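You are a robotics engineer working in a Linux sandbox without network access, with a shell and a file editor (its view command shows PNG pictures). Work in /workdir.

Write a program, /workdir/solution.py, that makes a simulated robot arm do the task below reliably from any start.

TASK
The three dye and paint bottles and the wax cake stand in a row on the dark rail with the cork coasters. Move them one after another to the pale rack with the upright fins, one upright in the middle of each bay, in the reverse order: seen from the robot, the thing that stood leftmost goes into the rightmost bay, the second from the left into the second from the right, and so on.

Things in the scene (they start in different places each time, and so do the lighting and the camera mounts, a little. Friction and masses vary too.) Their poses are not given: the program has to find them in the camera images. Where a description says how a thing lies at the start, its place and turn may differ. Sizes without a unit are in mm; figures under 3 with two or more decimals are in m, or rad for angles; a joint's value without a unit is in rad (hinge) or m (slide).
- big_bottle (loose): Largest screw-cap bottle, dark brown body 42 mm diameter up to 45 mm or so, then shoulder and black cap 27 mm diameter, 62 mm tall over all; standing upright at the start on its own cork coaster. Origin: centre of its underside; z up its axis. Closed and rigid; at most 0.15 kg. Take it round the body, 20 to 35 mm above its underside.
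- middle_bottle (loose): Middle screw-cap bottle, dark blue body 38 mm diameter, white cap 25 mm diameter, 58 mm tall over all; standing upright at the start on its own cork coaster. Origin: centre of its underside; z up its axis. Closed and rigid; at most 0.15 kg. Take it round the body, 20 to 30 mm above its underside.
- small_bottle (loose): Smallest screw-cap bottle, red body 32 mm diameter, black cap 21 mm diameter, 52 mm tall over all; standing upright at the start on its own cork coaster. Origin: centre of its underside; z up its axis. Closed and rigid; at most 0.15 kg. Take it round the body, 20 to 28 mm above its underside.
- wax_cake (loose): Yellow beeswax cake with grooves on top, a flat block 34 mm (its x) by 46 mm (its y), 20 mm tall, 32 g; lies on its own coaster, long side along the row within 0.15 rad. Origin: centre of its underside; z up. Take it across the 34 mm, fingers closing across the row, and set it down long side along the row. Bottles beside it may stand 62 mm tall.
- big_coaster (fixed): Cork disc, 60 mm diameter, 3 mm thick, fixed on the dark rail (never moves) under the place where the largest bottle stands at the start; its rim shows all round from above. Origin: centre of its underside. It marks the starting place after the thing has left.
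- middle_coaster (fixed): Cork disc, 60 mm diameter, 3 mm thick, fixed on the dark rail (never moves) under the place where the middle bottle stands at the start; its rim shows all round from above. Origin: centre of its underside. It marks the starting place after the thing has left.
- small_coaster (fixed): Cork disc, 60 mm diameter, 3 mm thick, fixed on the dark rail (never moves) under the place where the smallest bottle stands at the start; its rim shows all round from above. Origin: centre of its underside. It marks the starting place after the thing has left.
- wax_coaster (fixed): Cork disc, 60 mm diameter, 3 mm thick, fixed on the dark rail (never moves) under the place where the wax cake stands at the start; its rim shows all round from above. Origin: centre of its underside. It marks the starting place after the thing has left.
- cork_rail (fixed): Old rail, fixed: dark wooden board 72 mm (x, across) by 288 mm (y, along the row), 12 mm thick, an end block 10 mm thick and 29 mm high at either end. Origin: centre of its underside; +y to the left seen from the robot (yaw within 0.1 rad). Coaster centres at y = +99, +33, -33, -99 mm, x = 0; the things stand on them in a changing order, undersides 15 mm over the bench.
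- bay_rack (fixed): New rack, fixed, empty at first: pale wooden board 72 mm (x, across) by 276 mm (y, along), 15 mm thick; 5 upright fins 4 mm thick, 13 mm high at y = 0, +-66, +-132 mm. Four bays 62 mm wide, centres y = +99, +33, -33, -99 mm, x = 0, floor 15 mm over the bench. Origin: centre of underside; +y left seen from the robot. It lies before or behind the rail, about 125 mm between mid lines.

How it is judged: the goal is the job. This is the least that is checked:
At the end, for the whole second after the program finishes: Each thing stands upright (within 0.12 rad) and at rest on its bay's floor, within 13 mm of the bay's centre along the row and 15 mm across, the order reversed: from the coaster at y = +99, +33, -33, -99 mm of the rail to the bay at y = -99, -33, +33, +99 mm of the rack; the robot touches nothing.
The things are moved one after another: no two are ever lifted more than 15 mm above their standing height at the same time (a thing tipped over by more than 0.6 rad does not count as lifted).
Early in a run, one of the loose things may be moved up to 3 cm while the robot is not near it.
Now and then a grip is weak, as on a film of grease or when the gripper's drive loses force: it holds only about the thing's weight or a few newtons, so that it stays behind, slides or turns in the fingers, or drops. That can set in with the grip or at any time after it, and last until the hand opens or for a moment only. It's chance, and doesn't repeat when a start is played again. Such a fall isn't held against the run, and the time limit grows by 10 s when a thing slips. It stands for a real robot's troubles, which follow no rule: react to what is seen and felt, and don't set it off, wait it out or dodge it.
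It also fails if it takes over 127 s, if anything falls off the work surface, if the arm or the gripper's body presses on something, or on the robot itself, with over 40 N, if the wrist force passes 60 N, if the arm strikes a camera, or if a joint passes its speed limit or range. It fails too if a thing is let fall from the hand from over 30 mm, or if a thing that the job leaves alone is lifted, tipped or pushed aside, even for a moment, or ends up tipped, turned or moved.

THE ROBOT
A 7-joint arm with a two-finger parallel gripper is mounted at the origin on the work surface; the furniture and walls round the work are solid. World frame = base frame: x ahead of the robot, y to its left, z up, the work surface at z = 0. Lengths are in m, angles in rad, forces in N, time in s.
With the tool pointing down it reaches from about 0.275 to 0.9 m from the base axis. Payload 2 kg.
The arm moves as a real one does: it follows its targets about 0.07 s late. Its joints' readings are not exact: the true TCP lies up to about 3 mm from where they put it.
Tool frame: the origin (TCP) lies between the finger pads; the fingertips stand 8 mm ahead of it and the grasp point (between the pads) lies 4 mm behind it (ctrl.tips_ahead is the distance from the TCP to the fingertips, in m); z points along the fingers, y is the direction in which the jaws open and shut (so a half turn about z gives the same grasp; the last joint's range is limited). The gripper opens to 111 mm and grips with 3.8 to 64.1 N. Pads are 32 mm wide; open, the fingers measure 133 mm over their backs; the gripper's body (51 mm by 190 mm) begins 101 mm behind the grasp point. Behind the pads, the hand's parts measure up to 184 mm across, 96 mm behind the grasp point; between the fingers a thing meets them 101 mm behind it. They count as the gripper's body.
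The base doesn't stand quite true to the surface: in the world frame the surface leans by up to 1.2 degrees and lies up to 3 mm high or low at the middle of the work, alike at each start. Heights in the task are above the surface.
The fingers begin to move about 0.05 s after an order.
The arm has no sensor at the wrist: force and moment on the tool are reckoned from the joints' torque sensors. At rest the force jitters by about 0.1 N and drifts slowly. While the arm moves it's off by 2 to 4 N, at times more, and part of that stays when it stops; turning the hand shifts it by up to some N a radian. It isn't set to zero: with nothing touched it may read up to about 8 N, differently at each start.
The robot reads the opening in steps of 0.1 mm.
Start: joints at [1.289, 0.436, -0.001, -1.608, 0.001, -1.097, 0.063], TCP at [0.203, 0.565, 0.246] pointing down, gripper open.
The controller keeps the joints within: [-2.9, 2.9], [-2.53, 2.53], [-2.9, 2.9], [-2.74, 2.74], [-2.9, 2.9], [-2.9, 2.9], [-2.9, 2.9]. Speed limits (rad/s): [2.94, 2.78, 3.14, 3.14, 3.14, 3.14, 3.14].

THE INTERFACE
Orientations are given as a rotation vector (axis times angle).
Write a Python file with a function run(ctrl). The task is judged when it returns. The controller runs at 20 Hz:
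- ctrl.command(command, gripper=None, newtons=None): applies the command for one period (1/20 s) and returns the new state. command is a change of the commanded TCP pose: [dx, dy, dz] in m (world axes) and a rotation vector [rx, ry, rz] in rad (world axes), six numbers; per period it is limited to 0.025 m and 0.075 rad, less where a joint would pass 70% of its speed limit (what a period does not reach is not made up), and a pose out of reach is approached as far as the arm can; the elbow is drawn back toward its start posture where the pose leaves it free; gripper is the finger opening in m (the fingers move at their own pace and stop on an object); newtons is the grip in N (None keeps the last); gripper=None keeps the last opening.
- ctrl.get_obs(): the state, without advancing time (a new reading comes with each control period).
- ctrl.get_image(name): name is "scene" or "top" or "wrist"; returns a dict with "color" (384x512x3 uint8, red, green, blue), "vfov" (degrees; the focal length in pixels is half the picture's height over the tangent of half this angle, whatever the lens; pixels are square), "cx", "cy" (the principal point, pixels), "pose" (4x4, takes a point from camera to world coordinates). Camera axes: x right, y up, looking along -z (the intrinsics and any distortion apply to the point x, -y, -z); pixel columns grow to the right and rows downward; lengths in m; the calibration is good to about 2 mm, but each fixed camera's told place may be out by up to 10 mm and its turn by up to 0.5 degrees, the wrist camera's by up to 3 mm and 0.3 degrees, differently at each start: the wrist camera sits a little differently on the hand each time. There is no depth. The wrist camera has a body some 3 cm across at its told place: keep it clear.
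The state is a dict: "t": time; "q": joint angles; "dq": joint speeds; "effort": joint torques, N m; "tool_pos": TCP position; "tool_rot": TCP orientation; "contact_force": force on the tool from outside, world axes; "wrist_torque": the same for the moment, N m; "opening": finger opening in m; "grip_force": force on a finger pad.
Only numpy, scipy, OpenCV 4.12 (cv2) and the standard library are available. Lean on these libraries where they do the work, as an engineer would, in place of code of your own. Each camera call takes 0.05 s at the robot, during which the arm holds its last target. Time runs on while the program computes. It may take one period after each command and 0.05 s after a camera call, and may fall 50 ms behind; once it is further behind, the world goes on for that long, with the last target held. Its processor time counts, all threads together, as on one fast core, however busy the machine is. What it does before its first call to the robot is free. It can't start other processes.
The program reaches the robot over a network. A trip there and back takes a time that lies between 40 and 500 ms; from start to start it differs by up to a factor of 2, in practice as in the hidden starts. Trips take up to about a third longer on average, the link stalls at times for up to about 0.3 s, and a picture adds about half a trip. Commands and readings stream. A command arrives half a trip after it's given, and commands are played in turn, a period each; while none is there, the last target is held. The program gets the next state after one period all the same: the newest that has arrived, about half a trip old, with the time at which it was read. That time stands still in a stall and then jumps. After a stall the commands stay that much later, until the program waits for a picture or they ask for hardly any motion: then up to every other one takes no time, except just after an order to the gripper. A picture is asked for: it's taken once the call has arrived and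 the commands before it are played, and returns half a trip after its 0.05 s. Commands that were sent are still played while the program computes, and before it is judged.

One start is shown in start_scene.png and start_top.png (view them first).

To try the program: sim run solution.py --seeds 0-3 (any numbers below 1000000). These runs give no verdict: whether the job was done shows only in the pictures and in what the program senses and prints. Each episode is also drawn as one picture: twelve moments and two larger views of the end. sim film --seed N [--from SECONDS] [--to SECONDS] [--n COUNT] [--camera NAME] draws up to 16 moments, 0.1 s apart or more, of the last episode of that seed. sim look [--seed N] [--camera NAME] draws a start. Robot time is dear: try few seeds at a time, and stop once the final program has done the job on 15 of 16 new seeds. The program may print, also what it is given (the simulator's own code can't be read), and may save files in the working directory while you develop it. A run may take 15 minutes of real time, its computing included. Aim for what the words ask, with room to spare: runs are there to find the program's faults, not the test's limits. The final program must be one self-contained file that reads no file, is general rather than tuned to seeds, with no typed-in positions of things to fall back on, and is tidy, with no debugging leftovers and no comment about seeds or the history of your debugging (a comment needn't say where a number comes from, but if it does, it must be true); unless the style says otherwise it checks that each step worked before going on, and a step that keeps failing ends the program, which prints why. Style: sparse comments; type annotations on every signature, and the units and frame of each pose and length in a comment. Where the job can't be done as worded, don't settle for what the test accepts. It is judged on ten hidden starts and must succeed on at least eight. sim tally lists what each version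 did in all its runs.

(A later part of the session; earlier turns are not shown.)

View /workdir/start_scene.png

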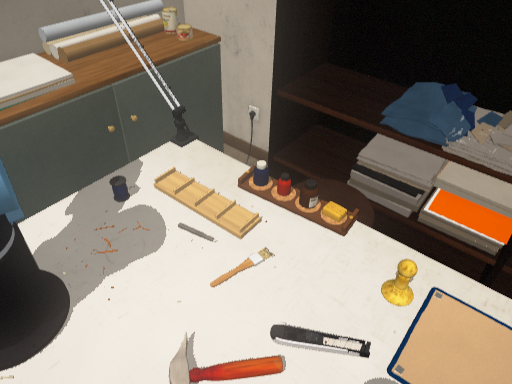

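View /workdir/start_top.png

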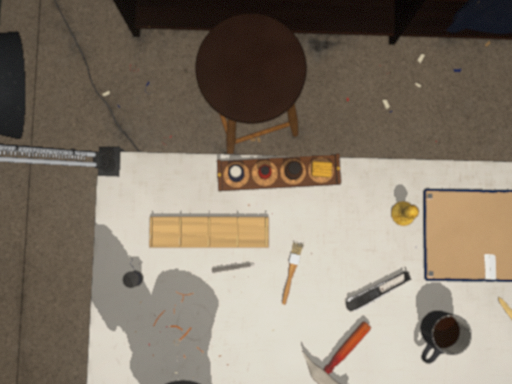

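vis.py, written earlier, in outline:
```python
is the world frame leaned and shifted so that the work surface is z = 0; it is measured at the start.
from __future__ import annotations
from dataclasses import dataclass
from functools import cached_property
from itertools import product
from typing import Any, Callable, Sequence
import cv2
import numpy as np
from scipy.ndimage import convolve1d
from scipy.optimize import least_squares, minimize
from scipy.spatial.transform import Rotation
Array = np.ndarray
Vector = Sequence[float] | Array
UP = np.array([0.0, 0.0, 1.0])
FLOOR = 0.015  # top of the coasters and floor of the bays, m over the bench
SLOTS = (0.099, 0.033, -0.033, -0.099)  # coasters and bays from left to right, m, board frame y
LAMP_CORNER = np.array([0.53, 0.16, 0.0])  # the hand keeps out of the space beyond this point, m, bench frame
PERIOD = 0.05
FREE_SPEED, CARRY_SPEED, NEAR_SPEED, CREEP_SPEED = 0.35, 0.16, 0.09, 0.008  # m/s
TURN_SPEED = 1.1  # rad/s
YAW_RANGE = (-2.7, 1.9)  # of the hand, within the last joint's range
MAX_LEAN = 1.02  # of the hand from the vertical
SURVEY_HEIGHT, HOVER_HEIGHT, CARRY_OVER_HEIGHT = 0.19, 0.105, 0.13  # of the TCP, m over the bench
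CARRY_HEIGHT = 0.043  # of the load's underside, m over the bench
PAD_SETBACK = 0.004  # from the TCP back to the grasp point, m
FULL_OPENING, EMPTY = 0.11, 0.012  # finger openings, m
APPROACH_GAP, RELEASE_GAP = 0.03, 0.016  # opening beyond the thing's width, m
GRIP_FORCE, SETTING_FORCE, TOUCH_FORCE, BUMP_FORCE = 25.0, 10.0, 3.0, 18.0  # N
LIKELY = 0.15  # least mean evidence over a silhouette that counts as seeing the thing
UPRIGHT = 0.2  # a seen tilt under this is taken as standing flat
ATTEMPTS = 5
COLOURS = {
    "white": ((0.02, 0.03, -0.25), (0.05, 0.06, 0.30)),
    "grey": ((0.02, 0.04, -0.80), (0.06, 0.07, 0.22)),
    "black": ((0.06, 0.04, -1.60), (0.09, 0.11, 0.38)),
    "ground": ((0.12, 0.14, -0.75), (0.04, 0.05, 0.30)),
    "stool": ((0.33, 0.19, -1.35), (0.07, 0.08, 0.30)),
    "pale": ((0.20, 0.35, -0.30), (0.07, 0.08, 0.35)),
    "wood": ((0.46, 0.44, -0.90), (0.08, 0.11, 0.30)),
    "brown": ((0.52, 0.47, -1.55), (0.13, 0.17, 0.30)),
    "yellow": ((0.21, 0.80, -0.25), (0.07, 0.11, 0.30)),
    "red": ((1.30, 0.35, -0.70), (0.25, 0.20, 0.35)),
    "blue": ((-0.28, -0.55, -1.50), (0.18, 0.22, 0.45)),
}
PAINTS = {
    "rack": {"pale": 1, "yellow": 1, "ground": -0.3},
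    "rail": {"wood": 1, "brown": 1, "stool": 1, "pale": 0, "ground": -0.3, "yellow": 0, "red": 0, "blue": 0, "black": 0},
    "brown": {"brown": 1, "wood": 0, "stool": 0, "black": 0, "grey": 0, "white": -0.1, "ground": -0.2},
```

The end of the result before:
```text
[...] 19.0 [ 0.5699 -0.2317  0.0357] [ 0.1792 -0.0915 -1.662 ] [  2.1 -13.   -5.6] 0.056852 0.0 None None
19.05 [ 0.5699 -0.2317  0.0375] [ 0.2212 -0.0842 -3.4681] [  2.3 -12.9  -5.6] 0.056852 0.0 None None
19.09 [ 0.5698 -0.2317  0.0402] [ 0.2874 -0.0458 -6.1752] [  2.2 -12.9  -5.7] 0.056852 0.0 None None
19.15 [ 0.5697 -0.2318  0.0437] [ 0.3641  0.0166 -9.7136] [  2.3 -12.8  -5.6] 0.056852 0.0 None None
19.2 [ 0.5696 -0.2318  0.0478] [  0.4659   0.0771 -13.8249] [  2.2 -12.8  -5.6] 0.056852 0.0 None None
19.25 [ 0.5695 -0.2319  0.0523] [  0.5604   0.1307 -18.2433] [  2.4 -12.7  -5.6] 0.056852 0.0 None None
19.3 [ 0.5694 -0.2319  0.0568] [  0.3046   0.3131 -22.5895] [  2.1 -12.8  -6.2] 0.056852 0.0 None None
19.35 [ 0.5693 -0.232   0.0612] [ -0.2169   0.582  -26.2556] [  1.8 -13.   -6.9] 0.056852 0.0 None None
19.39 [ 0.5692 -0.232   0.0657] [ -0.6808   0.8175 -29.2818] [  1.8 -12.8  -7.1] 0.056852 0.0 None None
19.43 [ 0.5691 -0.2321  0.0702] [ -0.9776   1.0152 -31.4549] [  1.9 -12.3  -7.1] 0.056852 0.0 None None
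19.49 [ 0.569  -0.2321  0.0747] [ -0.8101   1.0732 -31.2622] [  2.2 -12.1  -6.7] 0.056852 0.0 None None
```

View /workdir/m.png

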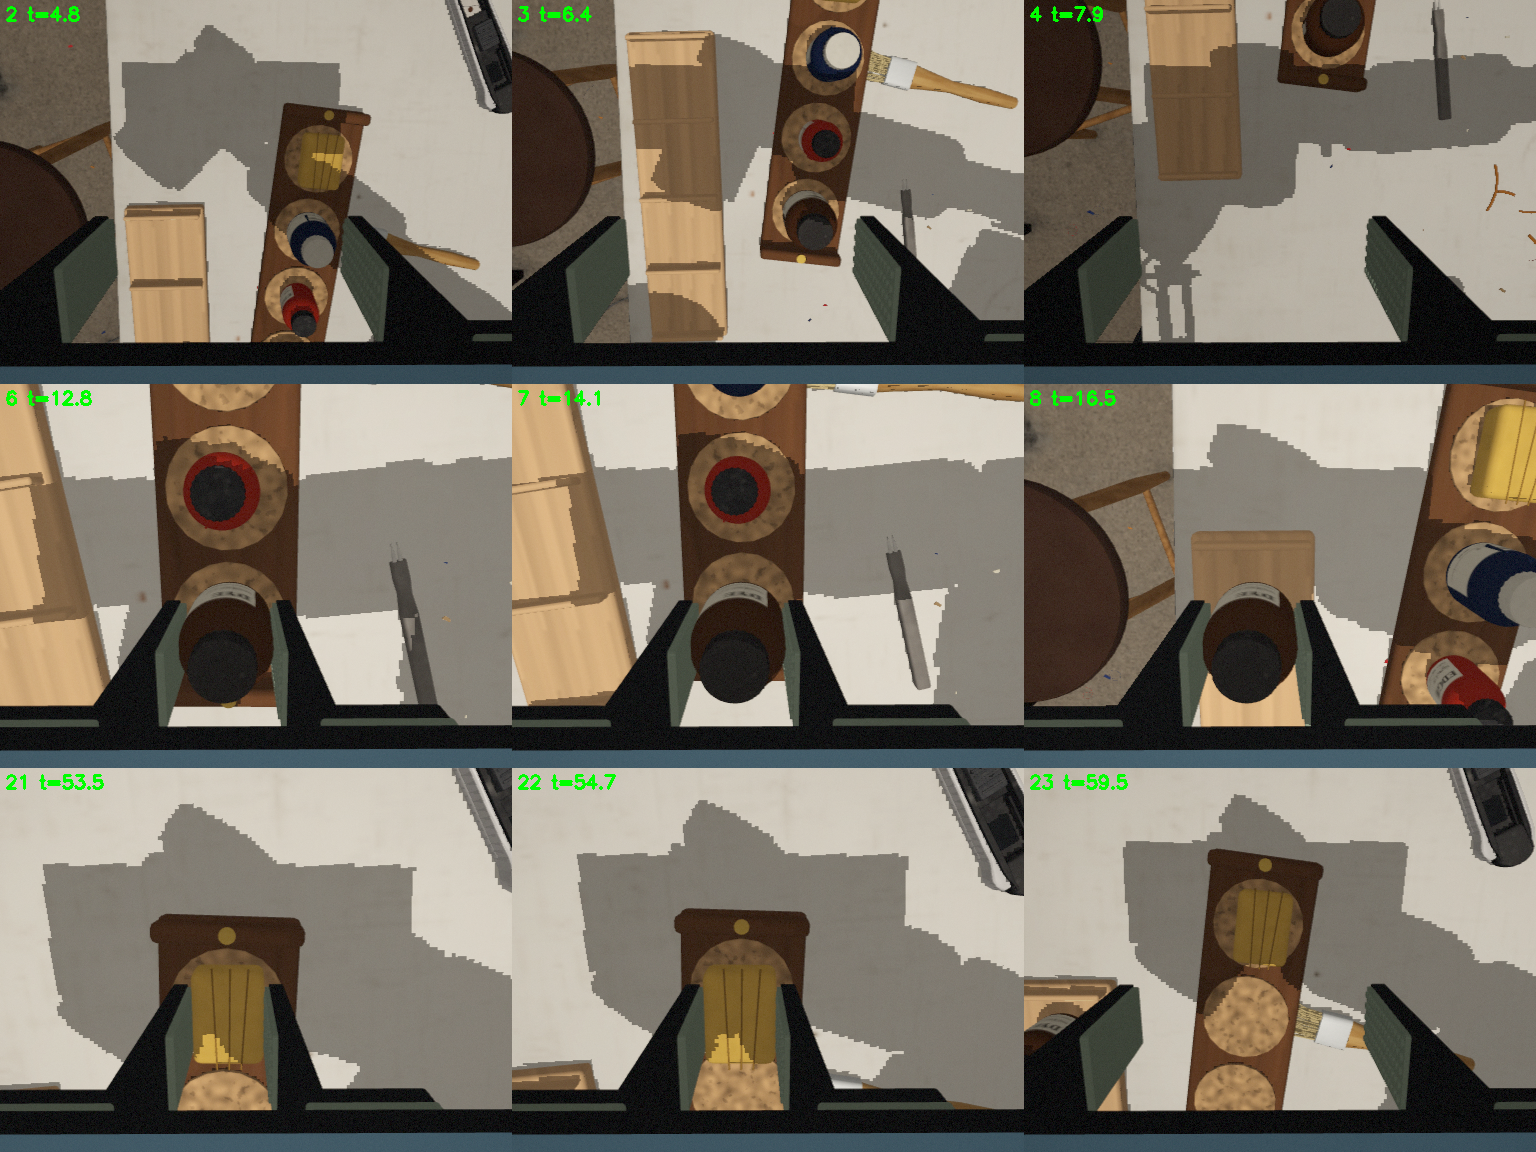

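```bash
cd /workdir; cat > t2.py <<'E'
from vis import *
import vis,pickle,time,sys
np.set_printoptions(precision=4,suppress=True,linewidth=200)
def wv(l,fr=np.eye(4)):
    v=View(l[1],fr);v.hide_hand(np.linalg.inv(fr)@pose(l[2]['tool_pos'],l[2]['tool_rot']),l[2]['opening']);return v
def fb(views,rail,rack,rot,jit,marg,w):
    pivot = pose((rail[:3, 3] + rack[:3, 3]) / 2);n=len(views)
    C=[v.camera.copy() for v in views]
    def unpack(x):
        bench = pivot @ pose(UP * x[0], (x[1], x[2], 0)) @ np.linalg.inv(pivot)
        for k,(v,c) in enumerate(zip(views,C)): v.camera=c@pose((*x[14+2*k:16+2*k],0),x[11:14])
        return bench, nudged(rail, (*x[3:5], 0), UP * x[5]), nudged(rack, (*x[6:8], 0), UP * x[8])
    def res(x):
        bench, *boards = unpack(x)
        m=np.concatenate([np.sum(view.project(apply(bench @ boards[i], points)) * normals, axis=1) - seen + x[9 + i] for view, i, points, normals, seen in edges])
        m=np.sign(m)*np.sqrt(2*fs**2*(np.sqrt(1+(m/fs)**2)-1))
        return np.r_[m*w,(x-ex)/lw]
    ex=np.r_[np.zeros(9),-1.2,-1.2,np.zeros(3+2*n)]
    lw=np.r_[.003,.012,.012,.02,.02,.03,.02,.02,.03,marg,marg,[rot]*3,[jit]*2*n];x=ex
    for reach in (30,14,7,5):
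        bench,*boards=unpack(x);fs=reach/8
        edges=[(view, i, *measure_rim(view, board, bench @ boards[i], reach)) for view in views for i, board in enumerate((RAIL, RACK))]
        f=least_squares(res,x,x_scale=lw,max_nfev=12);x=f.x
    print((x*1000).round(1)[:9],x[9:11].round(2),(x[11:14]*1000).round(1),np.percentile(abs(f.fun)/w,[50,80,95]).round(2))
    for v,c in zip(views,C):v.camera=c
S=[]
for n in range(3):
    L=pickle.load(open(f'd/w{n}.pkl','rb'));S.append(([wv(L[i]) for i in [3,6,7,8,9,10,11]],spot_boards(View(L[0][1],np.eye(4)))))
L=pickle.load(open(f'd/r86356.pkl','rb'))[1];S.append(([wv(L[i]) for i in [2,3,4]],spot_boards(View(L[0][1],np.eye(4)))))
for cfg in [(1e-6,1e-6,.3,.5),(.003,1e-6,.3,.5),(.003,.0005,.3,.5),(.003,.0005,.3,1.5),(.003,.001,.2,1)]:
    print(cfg)
    for V,b in S: fb(V,*b,*cfg)
E
OMP_NUM_THREADS=1 python3 t2.py
```

```text
(1e-06, 1e-06, 0.3, 0.5)
[  1.7  13.4 -21.   -1.7   2.7  13.1  -3.6   3.7  14.3] [-1.3  -1.48] [ 0.  0. -0.] [0.54 0.99 1.2 ]
[  1.3  12.5 -10.3  -6.8   0.4   5.9  -7.3   1.9  15.5] [-1.51 -1.33] [ 0.  0. -0.] [0.45 0.83 1.11]
[ 0.5 18.8 -8.4  3.2  0.2  3.7  0.8 -1.5 16.8] [-1.35 -0.85] [-0.  0. -0.] [0.4  0.9  1.29]
[  0.4   5.1 -10.6  -1.7   2.5  10.4  -3.3   4.8  10.9] [-1.12 -0.99] [-0.  0. -0.] [0.62 0.92 1.25]
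(0.003, 1e-06, 0.3, 0.5)
[  2.4  17.6 -16.9  -2.5   2.2   9.1  -4.3   2.5  11. ] [-1.39 -1.56] [ 2.  -1.2 -8.6] [0.37 0.7  1.  ]
[  1.8  14.7 -12.1  -6.3   0.5   3.4  -6.8   1.4  14.1] [-1.5  -1.37] [ 0.   1.8 -4.9] [0.34 0.66 0.96]
[ 0.1 18.4 -5.9  2.2 -0.1  0.8  0.  -1.3 14. ] [-1.32 -0.79] [ 0.2 -1.9 -6.6] [0.27 0.67 1.  ]
[  0.3   8.5 -11.4  -1.7   3.    9.5  -3.1   4.3   9.4] [-1.11 -1.06] [-0.   1.2 -7.5] [0.31 0.53 1.13]
(0.003, 0.0005, 0.3, 0.5)
[  0.9  15.8 -15.9  -2.3   2.2  12.5  -3.8   2.7  14.6] [-1.24 -1.41] [ 2.  -0.4 -5.6] [0.29 0.57 0.87]
[  0.8  14.9 -10.   -6.9   0.2   5.6  -7.1   1.3  16.2] [-1.39 -1.28] [ 0.8  0.5 -3.7] [0.29 0.58 0.89]
[-0.  16.2 -6.1  2.8 -0.2  2.1  0.3 -1.6 14.2] [-1.29 -0.84] [ 0.8 -0.7 -5.4] [0.28 0.57 0.93]
[ 0.3  6.4 -8.2 -1.6  2.8 12.9 -3.3  4.3 12.2] [-1.13 -1.13] [ 0.5  0.8 -5.2] [0.28 0.43 0.76]
(0.003, 0.0005, 0.3, 1.5)
[ -0.   17.6 -18.1  -2.4   0.9  12.2  -3.5   1.6  14.8] [-1.11 -1.36] [ 5.9 -0.1 -6.3] [0.34 0.56 0.92]
[-0.3 19.3 -9.4 -7.2 -0.8  5.5 -7.1  0.3 17.2] [-1.28 -1.2 ] [ 4.3  0.5 -4. ] [0.28 0.62 0.83]
[ -1.1  18.8 -13.    2.3  -0.9   2.1  -0.5  -2.2  13.1] [-1.2  -0.62] [ 3.1 -2.5 -6.8] [0.2  0.51 0.78]
[ -0.3  21.4 -26.3  -2.2   1.5  10.8  -3.8   2.5  15.2] [-0.93 -1.31] [ 4.7 -0.2 -6.7] [0.16 0.29 0.49]
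(0.003, 0.001, 0.2, 1)
[ -0.1  17.6 -16.9  -2.5   1.4  15.   -3.7   2.4  17.4] [-1.11 -1.32] [ 4.2 -0.8 -3.6] [0.29 0.54 0.88]
[-0.4 19.1 -9.1 -7.2 -0.6  7.2 -7.2  0.7 18.7] [-1.25 -1.17] [ 3.4  0.1 -2.3] [0.26 0.61 0.79]
[ -0.3  17.7 -10.    2.5  -0.3   4.8  -0.4  -2.1  16.1] [-1.28 -0.8 ] [ 1.9 -2.2 -3.8] [0.24 0.49 0.82]
[  0.4   9.6 -15.7  -1.7   1.9  15.9  -3.8   3.5  16.5] [-1.12 -1.26] [ 2.6 -0.2 -3.3] [0.19 0.34 0.55]
```

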